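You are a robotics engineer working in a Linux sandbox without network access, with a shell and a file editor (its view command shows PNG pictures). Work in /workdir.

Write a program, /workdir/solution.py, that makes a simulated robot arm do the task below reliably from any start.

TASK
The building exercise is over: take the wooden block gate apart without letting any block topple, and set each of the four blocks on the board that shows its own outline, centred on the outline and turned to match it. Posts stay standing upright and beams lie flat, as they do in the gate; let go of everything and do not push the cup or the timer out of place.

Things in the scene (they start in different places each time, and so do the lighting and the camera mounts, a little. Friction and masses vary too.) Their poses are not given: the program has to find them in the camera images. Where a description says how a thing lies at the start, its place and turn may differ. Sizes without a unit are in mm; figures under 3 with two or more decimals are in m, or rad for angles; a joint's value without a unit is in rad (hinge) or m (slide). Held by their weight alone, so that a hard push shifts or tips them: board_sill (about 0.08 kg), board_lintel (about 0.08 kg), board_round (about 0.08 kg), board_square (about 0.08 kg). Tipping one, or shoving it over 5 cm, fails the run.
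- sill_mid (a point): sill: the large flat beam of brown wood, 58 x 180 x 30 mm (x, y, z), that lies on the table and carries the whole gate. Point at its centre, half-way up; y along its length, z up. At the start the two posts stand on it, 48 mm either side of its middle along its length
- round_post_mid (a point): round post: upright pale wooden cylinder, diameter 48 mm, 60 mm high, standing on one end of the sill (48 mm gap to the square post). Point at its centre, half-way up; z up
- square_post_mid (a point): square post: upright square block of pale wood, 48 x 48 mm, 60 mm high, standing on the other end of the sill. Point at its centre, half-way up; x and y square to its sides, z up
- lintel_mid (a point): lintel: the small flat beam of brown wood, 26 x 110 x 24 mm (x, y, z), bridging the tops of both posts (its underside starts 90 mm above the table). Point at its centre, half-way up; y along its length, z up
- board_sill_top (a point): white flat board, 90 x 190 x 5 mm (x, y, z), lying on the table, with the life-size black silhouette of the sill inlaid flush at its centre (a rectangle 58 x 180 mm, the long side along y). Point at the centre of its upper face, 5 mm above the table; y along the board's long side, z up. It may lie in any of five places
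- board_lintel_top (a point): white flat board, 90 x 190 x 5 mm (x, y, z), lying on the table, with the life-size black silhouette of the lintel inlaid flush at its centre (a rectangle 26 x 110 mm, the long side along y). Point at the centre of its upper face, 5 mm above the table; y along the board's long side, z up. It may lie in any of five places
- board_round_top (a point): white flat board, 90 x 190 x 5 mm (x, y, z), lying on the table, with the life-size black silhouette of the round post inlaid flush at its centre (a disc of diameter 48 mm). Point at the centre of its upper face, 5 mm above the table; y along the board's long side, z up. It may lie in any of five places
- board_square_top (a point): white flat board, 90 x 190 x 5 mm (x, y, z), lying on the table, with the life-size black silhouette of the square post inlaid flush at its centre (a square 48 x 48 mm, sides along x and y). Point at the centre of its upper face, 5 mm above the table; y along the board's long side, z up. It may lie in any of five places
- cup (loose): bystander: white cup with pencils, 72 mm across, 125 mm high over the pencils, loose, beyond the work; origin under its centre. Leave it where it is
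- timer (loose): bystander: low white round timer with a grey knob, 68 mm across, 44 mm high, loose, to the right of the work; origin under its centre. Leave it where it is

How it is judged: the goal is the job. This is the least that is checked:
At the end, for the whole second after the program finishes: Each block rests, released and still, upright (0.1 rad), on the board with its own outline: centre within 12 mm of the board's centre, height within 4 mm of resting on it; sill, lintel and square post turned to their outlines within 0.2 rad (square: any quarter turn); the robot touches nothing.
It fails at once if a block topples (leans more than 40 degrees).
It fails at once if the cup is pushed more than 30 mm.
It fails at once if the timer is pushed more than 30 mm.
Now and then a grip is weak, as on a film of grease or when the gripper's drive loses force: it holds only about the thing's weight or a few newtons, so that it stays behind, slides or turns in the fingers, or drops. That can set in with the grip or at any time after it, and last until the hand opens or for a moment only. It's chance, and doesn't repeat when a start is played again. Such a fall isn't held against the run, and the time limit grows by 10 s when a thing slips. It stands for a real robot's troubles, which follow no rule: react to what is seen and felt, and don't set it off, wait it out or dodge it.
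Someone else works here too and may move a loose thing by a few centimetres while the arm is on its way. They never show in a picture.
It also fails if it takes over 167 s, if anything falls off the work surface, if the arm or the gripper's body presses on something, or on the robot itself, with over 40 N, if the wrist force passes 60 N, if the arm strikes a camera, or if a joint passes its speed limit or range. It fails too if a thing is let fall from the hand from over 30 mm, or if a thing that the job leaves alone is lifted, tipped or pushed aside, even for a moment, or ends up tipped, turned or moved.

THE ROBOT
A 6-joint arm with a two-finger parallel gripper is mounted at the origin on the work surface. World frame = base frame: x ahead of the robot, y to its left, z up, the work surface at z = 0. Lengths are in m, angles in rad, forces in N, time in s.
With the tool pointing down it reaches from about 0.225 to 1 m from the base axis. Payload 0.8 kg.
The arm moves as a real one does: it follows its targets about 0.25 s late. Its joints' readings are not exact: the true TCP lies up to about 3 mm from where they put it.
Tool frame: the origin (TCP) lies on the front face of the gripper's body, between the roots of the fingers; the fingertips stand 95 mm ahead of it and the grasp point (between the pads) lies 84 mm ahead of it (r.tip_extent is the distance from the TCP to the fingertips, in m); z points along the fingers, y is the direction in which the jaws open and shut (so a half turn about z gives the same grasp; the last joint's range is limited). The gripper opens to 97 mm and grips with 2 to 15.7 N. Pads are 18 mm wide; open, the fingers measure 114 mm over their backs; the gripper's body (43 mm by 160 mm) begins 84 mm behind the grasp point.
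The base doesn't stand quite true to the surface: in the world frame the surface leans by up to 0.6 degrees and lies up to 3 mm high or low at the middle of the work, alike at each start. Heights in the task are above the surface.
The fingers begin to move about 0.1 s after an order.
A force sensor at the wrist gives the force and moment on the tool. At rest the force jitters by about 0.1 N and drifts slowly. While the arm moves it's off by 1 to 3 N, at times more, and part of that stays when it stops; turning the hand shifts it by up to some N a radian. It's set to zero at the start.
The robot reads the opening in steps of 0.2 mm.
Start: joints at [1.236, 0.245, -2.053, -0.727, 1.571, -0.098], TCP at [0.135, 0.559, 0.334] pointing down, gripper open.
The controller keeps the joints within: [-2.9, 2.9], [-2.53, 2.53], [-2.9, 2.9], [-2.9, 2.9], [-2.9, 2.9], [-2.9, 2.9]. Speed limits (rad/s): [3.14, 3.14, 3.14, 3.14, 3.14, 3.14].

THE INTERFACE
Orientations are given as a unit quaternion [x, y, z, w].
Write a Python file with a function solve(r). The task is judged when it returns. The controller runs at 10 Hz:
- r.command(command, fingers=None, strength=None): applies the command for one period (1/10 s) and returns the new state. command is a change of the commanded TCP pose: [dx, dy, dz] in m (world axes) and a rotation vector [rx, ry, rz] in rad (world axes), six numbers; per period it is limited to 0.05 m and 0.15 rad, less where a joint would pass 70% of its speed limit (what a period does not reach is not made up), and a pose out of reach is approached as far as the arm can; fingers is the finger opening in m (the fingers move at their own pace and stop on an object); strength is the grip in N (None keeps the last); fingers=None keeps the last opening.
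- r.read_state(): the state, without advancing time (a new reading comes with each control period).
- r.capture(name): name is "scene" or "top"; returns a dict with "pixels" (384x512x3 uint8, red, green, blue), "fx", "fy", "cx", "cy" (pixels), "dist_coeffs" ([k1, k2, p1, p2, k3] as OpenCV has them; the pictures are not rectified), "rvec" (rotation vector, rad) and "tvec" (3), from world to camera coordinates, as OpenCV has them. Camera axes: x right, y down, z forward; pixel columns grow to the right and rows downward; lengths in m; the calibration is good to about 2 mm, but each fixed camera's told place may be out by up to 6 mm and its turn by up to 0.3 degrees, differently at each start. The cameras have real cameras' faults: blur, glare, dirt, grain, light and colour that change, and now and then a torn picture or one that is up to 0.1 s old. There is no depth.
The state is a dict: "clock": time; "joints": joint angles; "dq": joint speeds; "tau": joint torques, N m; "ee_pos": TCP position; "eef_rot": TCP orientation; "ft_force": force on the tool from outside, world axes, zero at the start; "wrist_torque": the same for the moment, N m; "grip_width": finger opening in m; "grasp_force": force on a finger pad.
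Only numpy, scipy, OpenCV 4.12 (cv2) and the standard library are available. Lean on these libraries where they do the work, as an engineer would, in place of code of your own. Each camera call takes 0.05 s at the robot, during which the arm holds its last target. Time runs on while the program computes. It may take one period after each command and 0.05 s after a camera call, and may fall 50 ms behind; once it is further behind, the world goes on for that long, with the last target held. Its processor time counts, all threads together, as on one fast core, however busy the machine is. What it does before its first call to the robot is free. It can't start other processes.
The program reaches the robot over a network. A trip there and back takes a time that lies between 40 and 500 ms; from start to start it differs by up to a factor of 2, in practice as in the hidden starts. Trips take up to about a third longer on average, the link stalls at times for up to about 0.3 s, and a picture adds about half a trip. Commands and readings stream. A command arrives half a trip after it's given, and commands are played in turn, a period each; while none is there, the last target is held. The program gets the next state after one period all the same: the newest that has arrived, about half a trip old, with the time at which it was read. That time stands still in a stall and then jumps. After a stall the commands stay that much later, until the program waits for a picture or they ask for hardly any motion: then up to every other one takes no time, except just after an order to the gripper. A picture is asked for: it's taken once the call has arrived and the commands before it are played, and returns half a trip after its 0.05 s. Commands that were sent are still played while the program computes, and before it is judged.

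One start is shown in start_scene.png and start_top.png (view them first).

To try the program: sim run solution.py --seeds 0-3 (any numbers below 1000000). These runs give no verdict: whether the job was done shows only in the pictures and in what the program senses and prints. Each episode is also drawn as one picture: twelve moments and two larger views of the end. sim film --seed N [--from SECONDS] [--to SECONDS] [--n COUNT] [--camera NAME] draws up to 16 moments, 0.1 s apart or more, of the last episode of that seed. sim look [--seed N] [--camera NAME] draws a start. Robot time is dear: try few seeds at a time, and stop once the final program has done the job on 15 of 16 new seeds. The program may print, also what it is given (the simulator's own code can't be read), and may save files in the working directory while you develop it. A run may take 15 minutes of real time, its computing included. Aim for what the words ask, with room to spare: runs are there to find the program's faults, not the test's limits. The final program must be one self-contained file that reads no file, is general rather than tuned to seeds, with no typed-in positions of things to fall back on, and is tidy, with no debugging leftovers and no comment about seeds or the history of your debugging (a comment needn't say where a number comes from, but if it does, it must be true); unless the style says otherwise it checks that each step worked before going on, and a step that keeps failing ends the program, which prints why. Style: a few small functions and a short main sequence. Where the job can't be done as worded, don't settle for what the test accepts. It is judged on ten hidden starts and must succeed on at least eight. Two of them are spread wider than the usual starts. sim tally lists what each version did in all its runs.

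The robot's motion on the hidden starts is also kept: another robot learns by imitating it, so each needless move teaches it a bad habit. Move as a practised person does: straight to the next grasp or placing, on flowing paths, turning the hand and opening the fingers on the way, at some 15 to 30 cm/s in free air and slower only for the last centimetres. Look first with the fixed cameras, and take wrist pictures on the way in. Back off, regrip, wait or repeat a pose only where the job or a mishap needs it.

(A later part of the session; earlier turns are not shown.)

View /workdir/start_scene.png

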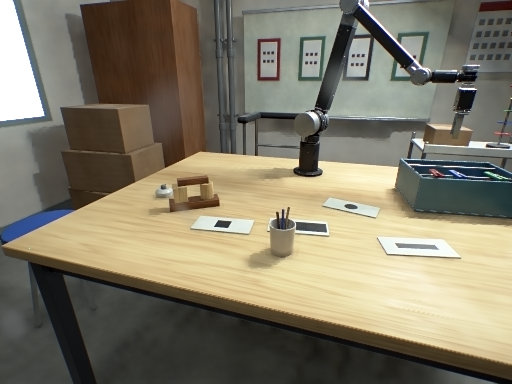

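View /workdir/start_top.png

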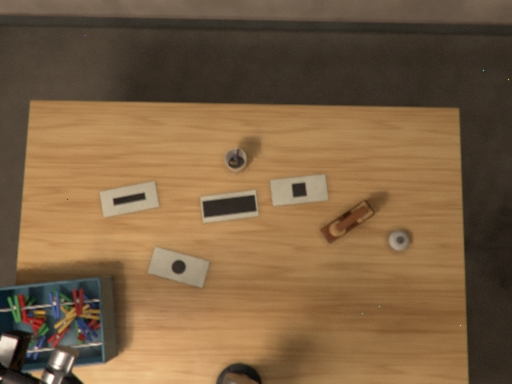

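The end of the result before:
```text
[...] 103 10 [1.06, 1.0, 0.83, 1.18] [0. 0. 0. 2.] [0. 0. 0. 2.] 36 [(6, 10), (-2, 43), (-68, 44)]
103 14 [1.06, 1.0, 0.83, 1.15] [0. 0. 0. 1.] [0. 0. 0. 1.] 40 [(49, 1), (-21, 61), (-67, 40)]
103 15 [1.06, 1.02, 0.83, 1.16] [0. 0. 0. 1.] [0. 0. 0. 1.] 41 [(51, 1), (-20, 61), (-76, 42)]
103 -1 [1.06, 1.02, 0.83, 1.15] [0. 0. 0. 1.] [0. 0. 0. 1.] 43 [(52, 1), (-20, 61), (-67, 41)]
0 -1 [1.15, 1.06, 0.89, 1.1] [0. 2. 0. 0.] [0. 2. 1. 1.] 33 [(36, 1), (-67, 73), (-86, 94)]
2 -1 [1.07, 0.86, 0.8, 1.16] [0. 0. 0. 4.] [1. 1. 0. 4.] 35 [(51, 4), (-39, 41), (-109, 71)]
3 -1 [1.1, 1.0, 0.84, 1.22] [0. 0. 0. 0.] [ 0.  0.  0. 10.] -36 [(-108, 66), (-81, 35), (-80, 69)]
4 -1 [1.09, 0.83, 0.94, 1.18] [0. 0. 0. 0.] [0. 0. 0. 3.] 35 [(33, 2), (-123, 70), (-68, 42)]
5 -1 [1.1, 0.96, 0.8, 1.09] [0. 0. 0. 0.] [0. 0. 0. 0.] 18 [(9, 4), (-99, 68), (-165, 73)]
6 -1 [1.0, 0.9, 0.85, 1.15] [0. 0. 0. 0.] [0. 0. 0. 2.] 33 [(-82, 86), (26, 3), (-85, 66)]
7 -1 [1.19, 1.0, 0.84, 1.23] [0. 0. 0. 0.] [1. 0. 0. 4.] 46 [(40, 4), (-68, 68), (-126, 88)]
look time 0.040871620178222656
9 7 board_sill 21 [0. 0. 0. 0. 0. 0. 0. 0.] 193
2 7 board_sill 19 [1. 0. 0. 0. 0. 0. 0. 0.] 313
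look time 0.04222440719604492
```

```bash
cd /workdir; cat > ends.py <<'E'
import sys,glob,os,cv2,numpy as np
ims=[]
for s in sys.argv[1:]:
    im=cv2.imread(max(glob.glob(f'pics/film_*_{s}.png'),key=os.path.getmtime))[675+140:675+350,85:475]
    im=cv2.resize(cv2.convertScaleAbs(im,alpha=240/np.percentile(im,99.5)),None,fx=2.55,fy=2.55,interpolation=cv2.INTER_CUBIC);cv2.putText(im,s,(10,30),0,1,(0,0,0),2);ims.append(im)
cv2.imwrite('z.png',np.vstack([np.hstack(ims[i:i+2]) for i in range(0,len(ims),2)]))
E
sim run solution.py --seeds 200-205 | grep -v drawn; python3 ends.py 200 201 202 203 204 205
```

View /workdir/z.png

```text
seed 200: ran (46.54 s, 2.24 s of it while the program computed)
  peaks (forces smoothed over 0.04 s; joint_speed as a share of its limit): {'wrist_N': 11.93, 'joint_speed': 0.47}
  printed:
    All four blocks are seen on their outlines, at most 3 mm off centre.
seed 201: ran (45.48 s, 2.38 s of it while the program computed)
  peaks (forces smoothed over 0.04 s; joint_speed as a share of its limit): {'wrist_N': 7.21, 'joint_speed': 0.38}
  printed:
    All four blocks are seen on their outlines, at most 6 mm off centre.
seed 202: ran (45.06 s, 2.39 s of it while the program computed)
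  peaks (forces smoothed over 0.04 s; joint_speed as a share of its limit): {'wrist_N': 7.16, 'joint_speed': 0.44}
  printed:
    All four blocks are seen on their outlines, at most 3 mm off centre.
seed 203: ran (47.6 s, 2.15 s of it while the program computed)
  peaks (forces smoothed over 0.04 s; joint_speed as a share of its limit): {'wrist_N': 21.81, 'joint_speed': 0.37}; upsets: ['board_sill was moved 23 mm at 30.8 s']
  printed:
    round: the grip is weak
    All four blocks are seen on their outlines, at most 4 mm off centre.
seed 204: ran (46.44 s, 2.37 s of it while the program computed)
  peaks (forces smoothed over 0.04 s; joint_speed as a share of its limit): {'wrist_N': 7.07, 'joint_speed': 0.39}
  printed:
    square: the grip is weak
    All four blocks are seen on their outlines, at most 2 mm off centre.
seed 205: ran (47.11 s, 2.32 s of it while the program computed)
  peaks (forces smoothed over 0.04 s; joint_speed as a share of its limit): {'wrist_N': 7.3, 'joint_speed': 0.35}; upsets: ['board_sill was moved 21 mm at 10.2 s']
  printed:
    All four blocks are seen on their outlines, at most 2 mm off centre.
6 run
```

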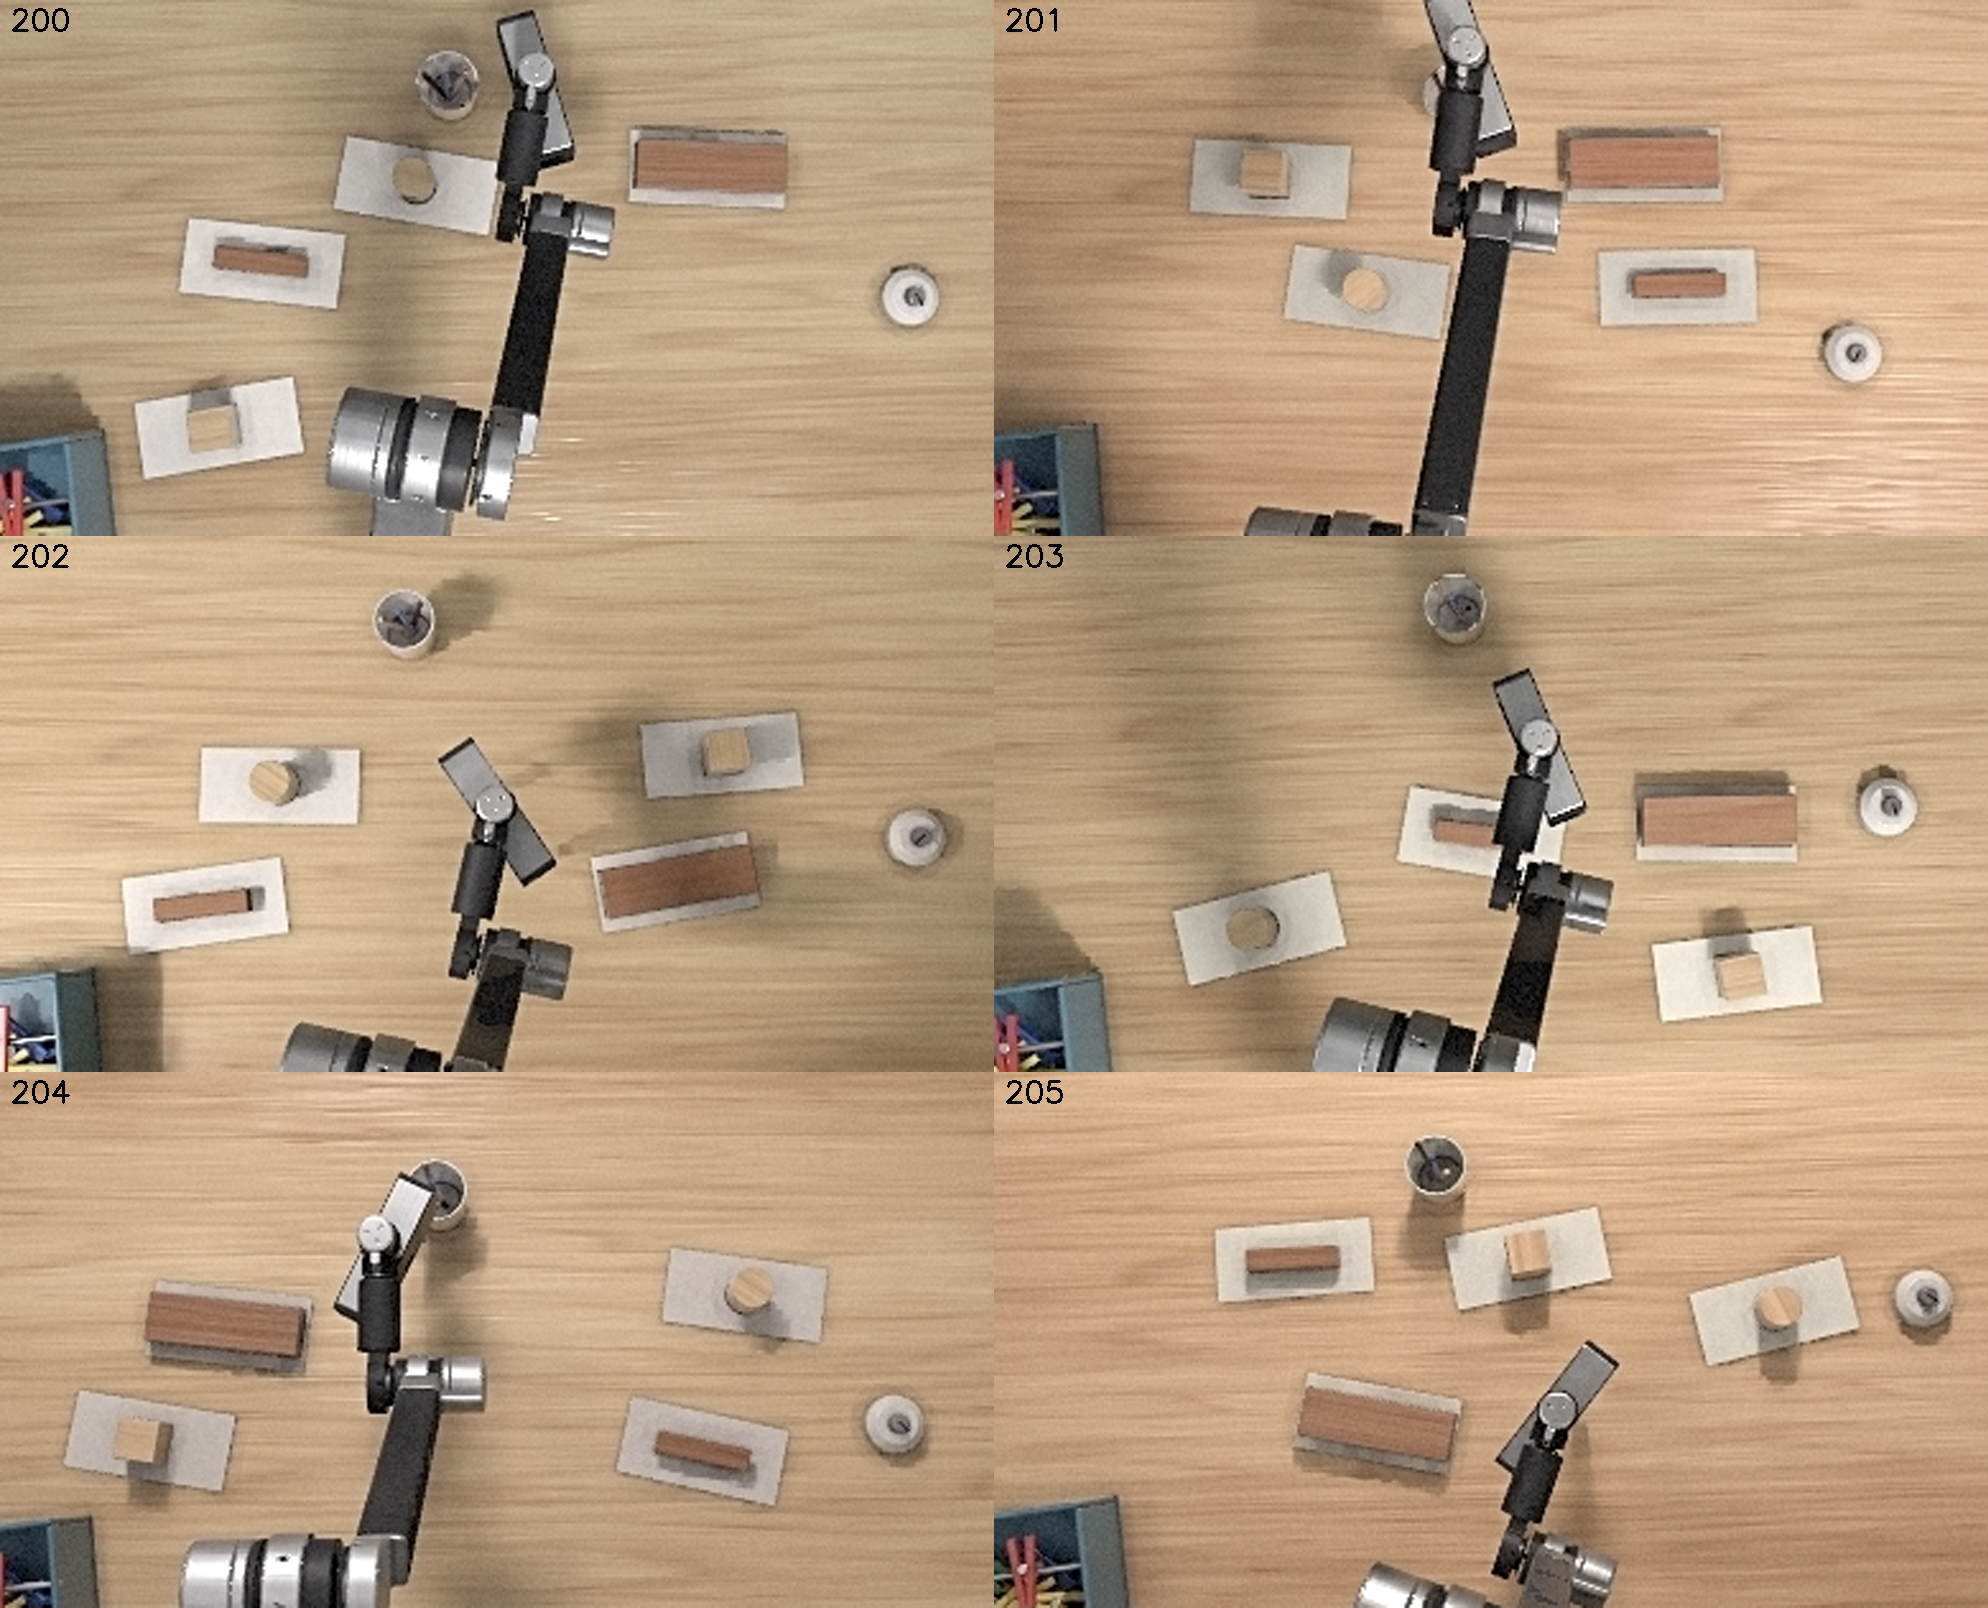

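```bash
cd /workdir; sim run solution.py --seeds 206-211 | grep -v drawn; python3 ends.py 206 207 208 209 210 211
```

View /workdir/z.png

```text
seed 206: ran (49.98 s, 2.45 s of it while the program computed)
  peaks (forces smoothed over 0.04 s; joint_speed as a share of its limit): {'wrist_N': 14.72, 'joint_speed': 0.25}; upsets: ['board_sill was moved 22 mm at 40.4 s']
  printed:
    All four blocks are seen on their outlines, at most 1 mm off centre.
seed 207: ran (51.07 s, 2.31 s of it while the program computed)
  peaks (forces smoothed over 0.04 s; joint_speed as a share of its limit): {'wrist_N': 11.15, 'joint_speed': 0.34}; upsets: ['board_sill was moved 16 mm at 10.3 s']
  printed:
    All four blocks are seen on their outlines, at most 4 mm off centre.
seed 208: ran (54.3 s, 2.67 s of it while the program computed)
  peaks (forces smoothed over 0.04 s; joint_speed as a share of its limit): {'wrist_N': 8.64, 'joint_speed': 0.27}
  printed:
    sill: it slipped out of the fingers
    All four blocks are seen on their outlines, at most 3 mm off centre.
seed 209: ran (44.53 s, 2.33 s of it while the program computed)
  peaks (forces smoothed over 0.04 s; joint_speed as a share of its limit): {'wrist_N': 11.19, 'joint_speed': 0.42}
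  printed:
    All four blocks are seen on their outlines, at most 3 mm off centre.
seed 210: ran (50.43 s, 2.34 s of it while the program computed)
  peaks (forces smoothed over 0.04 s; joint_speed as a share of its limit): {'wrist_N': 11.16, 'joint_speed': 0.25}; upsets: ['board_sill was moved 23 mm at 20.1 s']
  printed:
    All four blocks are seen on their outlines, at most 4 mm off centre.
seed 211: ran (50.25 s, 2.34 s of it while the program computed)
  peaks (forces smoothed over 0.04 s; joint_speed as a share of its limit): {'wrist_N': 13.07, 'joint_speed': 0.2}; upsets: ['board_sill was moved 22 mm at 40.8 s']
  printed:
    All four blocks are seen on their outlines, at most 0 mm off centre.
6 run
```

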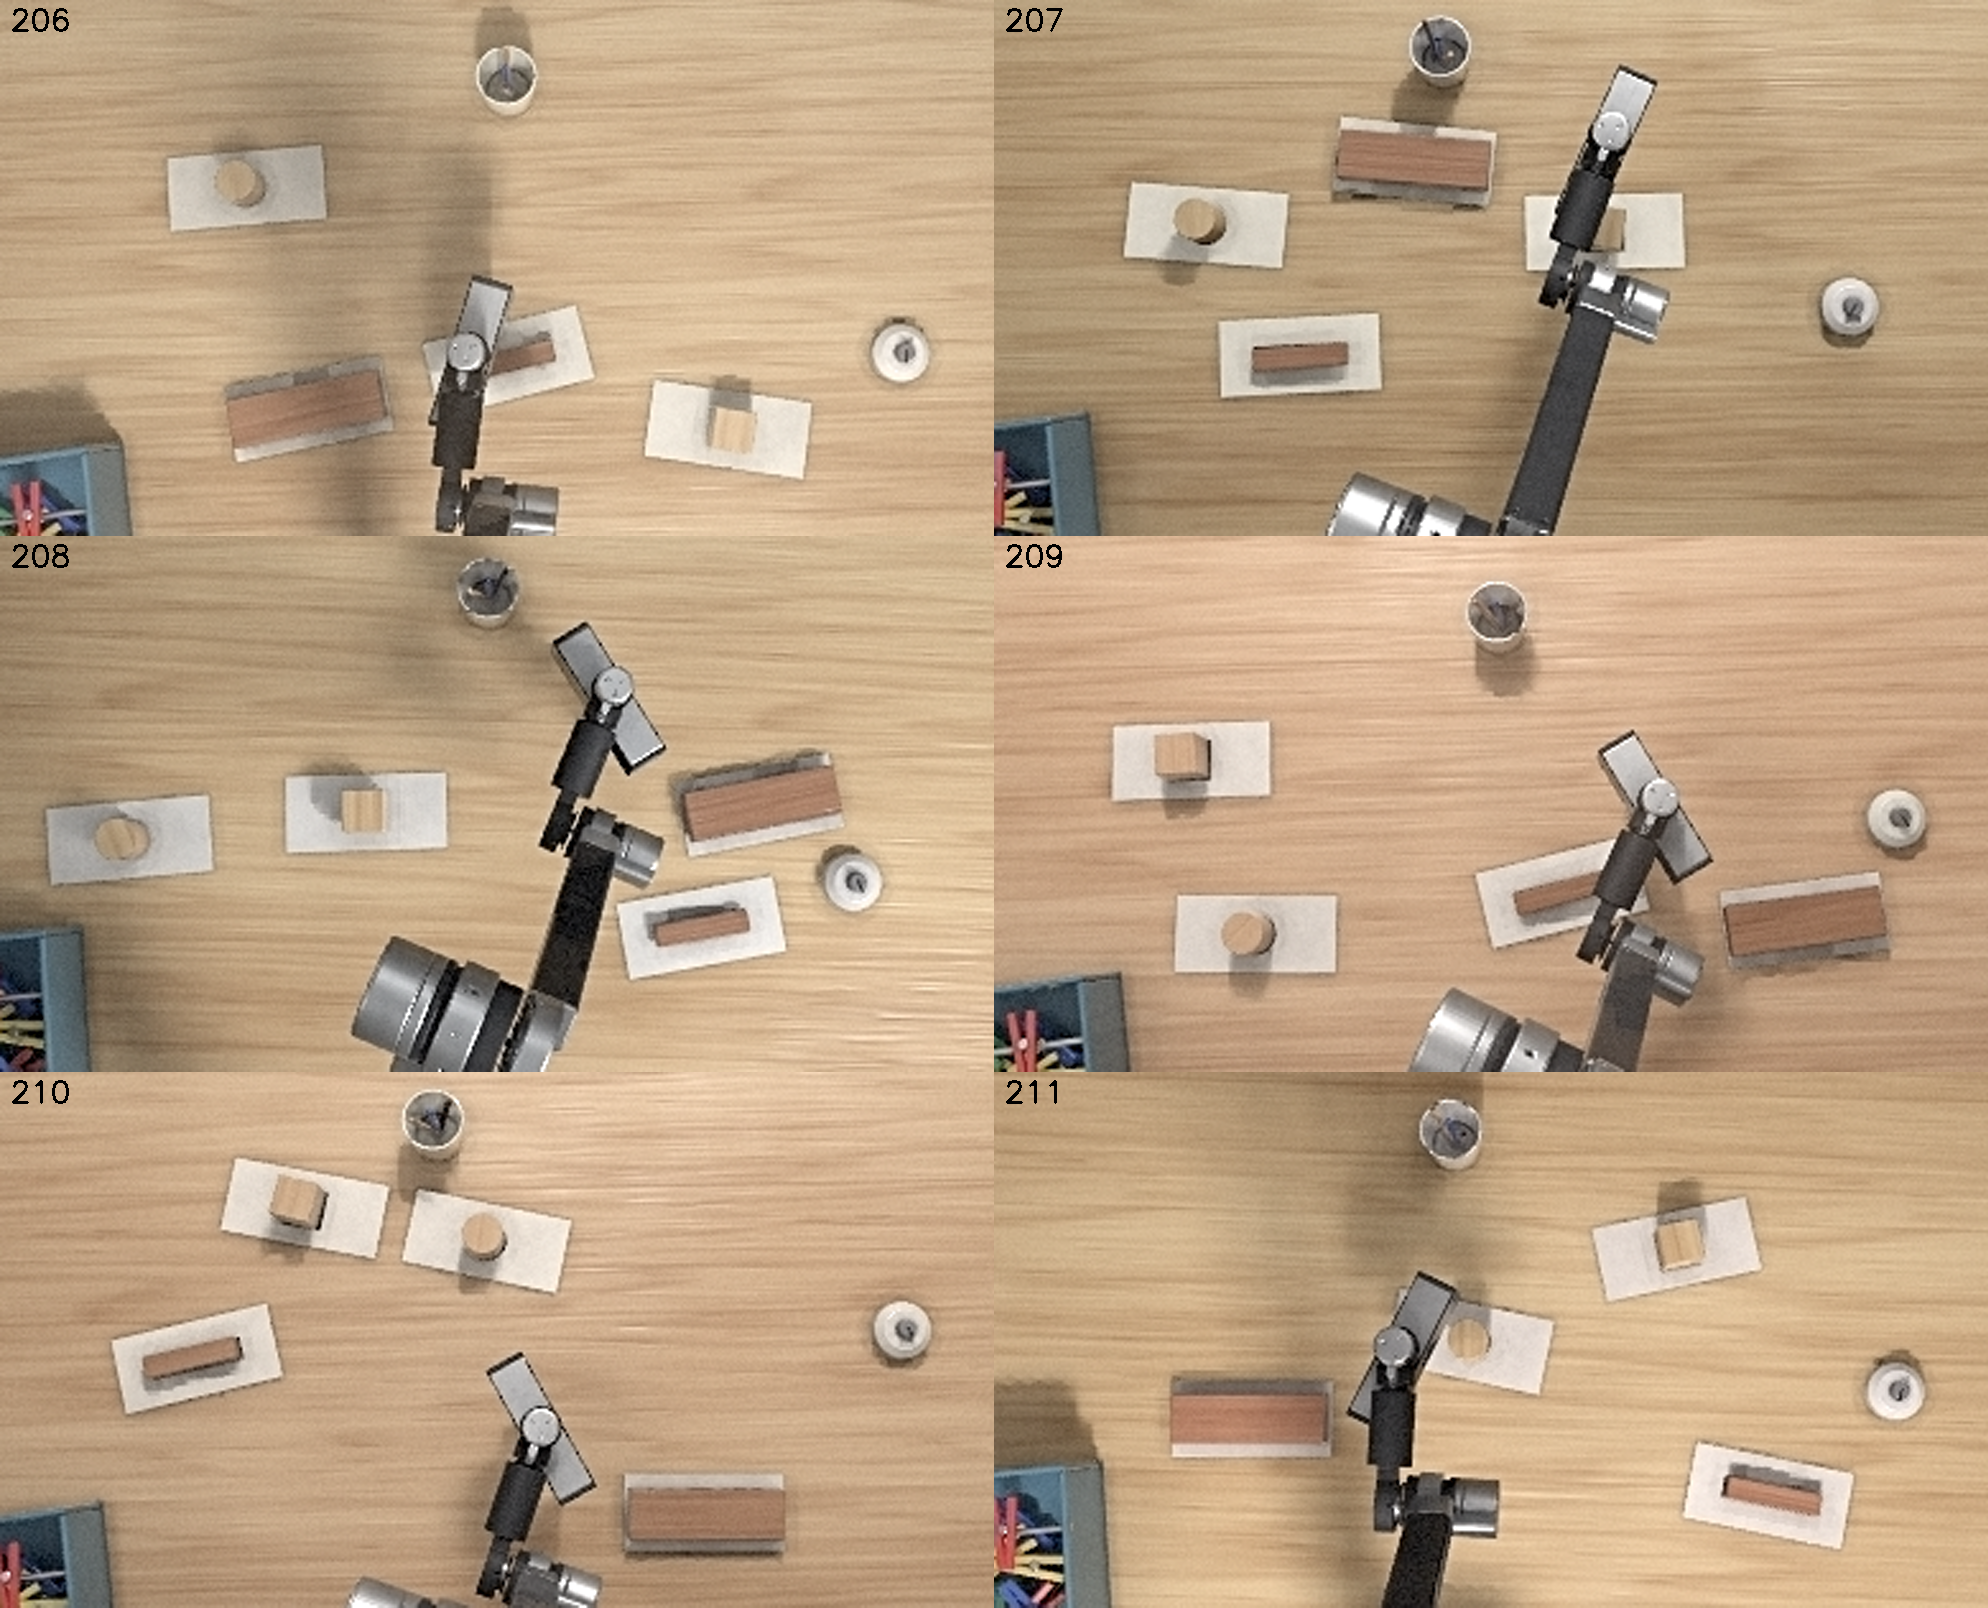

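```bash
cd /workdir; sim run solution.py --seeds 212-215 | grep -v drawn; python3 ends.py 212 213 214 215; sim film --seed 208 --from 38 --to 49 --n 12; sim tally | tail -12; grep -c 'DBG\|open(\|seed' solution.py
```

View /workdir/z.png

```text
seed 212: ran (43.98 s, 2.15 s of it while the program computed)
  peaks (forces smoothed over 0.04 s; joint_speed as a share of its limit): {'wrist_N': 9.25, 'joint_speed': 0.29}
  printed:
    All four blocks are seen on their outlines, at most 2 mm off centre.
seed 213: ran (45.81 s, 2.12 s of it while the program computed)
  peaks (forces smoothed over 0.04 s; joint_speed as a share of its limit): {'wrist_N': 6.92, 'joint_speed': 0.43}
  printed:
    All four blocks are seen on their outlines, at most 2 mm off centre.
seed 214: ran (44.94 s, 2.08 s of it while the program computed)
  peaks (forces smoothed over 0.04 s; joint_speed as a share of its limit): {'wrist_N': 10.51, 'joint_speed': 0.42}; upsets: ['board_sill was moved 24 mm at 17.3 s']
  printed:
    All four blocks are seen on their outlines, at most 3 mm off centre.
seed 215: ran (44.08 s, 2.26 s of it while the program computed)
  peaks (forces smoothed over 0.04 s; joint_speed as a share of its limit): {'wrist_N': 10.59, 'joint_speed': 0.29}; upsets: ['board_sill was moved 25 mm at 16.9 s']
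  printed:
    All four blocks are seen on their outlines, at most 2 mm off centre.
4 run
picture: /workdir/pics/part_1_208.png
version 18, dev.py: 1 runs, on seeds 9; peak wrist force 8 N, highest fall 0 mm, largest shift of a thing to be left alone 0 mm
version 19, dev.py: 1 runs, on seeds 10; peak wrist force 60 N, highest fall 0 mm, largest shift of a thing to be left alone 0 mm
version 20, grab.py: 48 runs, on seeds 16-63; peak wrist force 0 N, highest fall 0 mm, largest shift of a thing to be left alone 0 mm
version 21, dev.py: 1 runs, on seeds 17; peak wrist force 8 N, highest fall 3 mm, largest shift of a thing to be left alone 0 mm
version 22, dev.py: 1 runs, on seeds 57; peak wrist force 22 N, highest fall 0 mm, largest shift of a thing to be left alone 0 mm
version 23, dev.py: 1 runs, on seeds 10; peak wrist force 7 N, highest fall 100 mm, largest shift of a thing to be left alone 0 mm
version 24, dev.py: 1 runs, on seeds 17; peak wrist force 8 N, highest fall 0 mm, largest shift of a thing to be left alone 0 mm
version 25, dev.py: 1 runs, on seeds 10; peak wrist force 61 N, highest fall 47 mm, largest shift of a thing to be left alone 0 mm
version 26, dev.py: 1 runs, on seeds 12; peak wrist force 9 N, highest fall 0 mm, largest shift of a thing to be left alone 0 mm
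version 27, solution.py: 4 runs, on seeds 100-103; peak wrist force 25 N, highest fall 0 mm, largest shift of a thing to be left alone 0 mm
version 28, dev.py: 1 runs, on seeds 103; peak wrist force 15 N, highest fall 0 mm, largest shift of a thing to be left alone 0 mm
version 29, solution.py as it stands: 16 runs, on seeds 200-215; peak wrist force 22 N, highest fall 0 mm, largest shift of a thing to be left alone 0 mm
0
```

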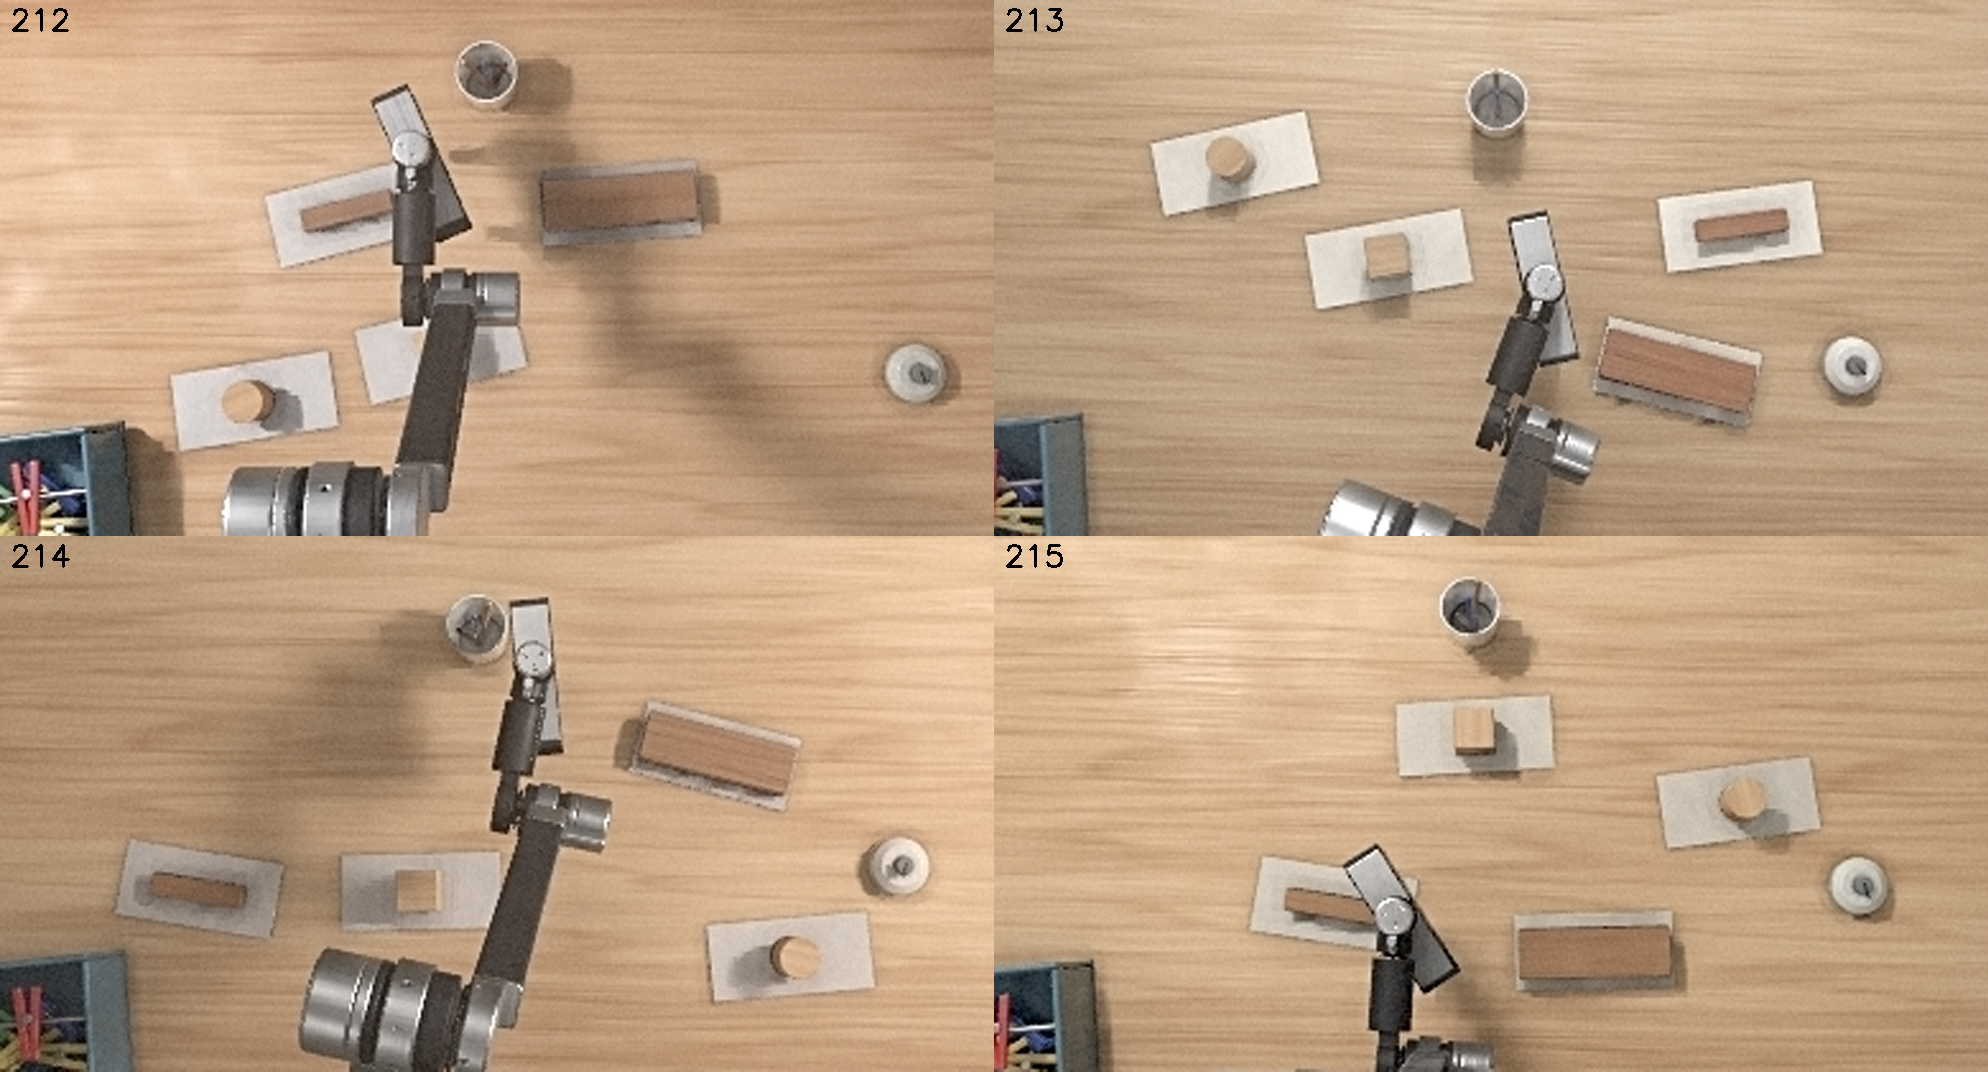

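```bash
cd /workdir; python3 -c "
import glob,cv2
im=cv2.imread(glob.glob('pics/film_*_212.png')[0])[675+150:675+320,750:1150];cv2.imwrite('z.png',cv2.resize(im,None,fx=3,fy=3,interpolation=cv2.INTER_CUBIC))"; wc -l solution.py
```

View /workdir/z.png

View /workdir/pics/part_1_208.png

```text
655 solution.py
```

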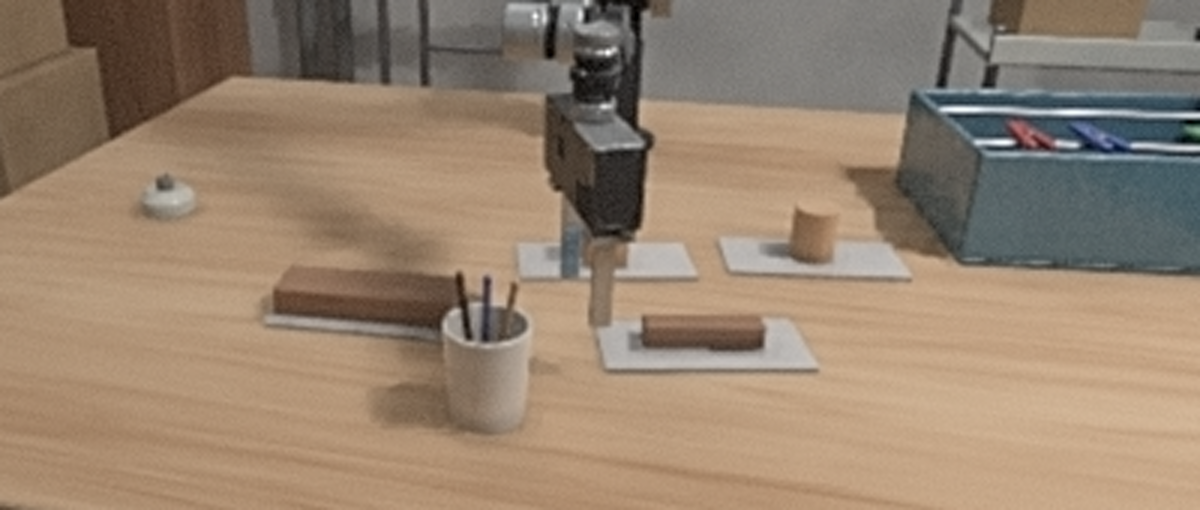

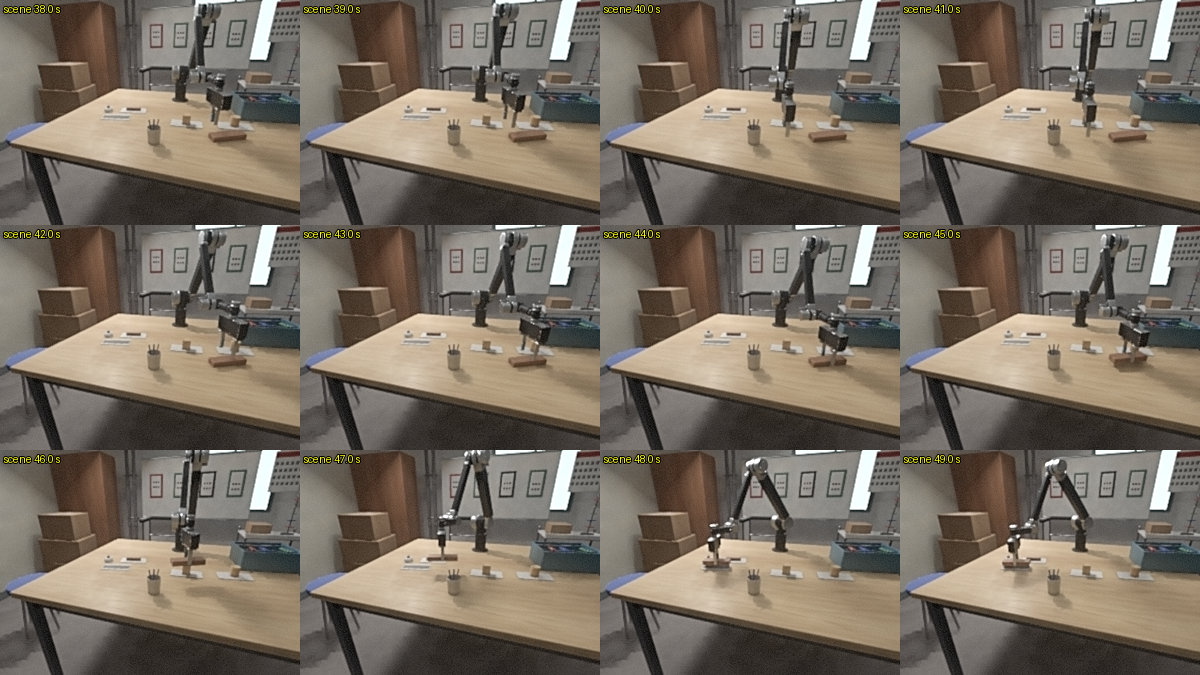

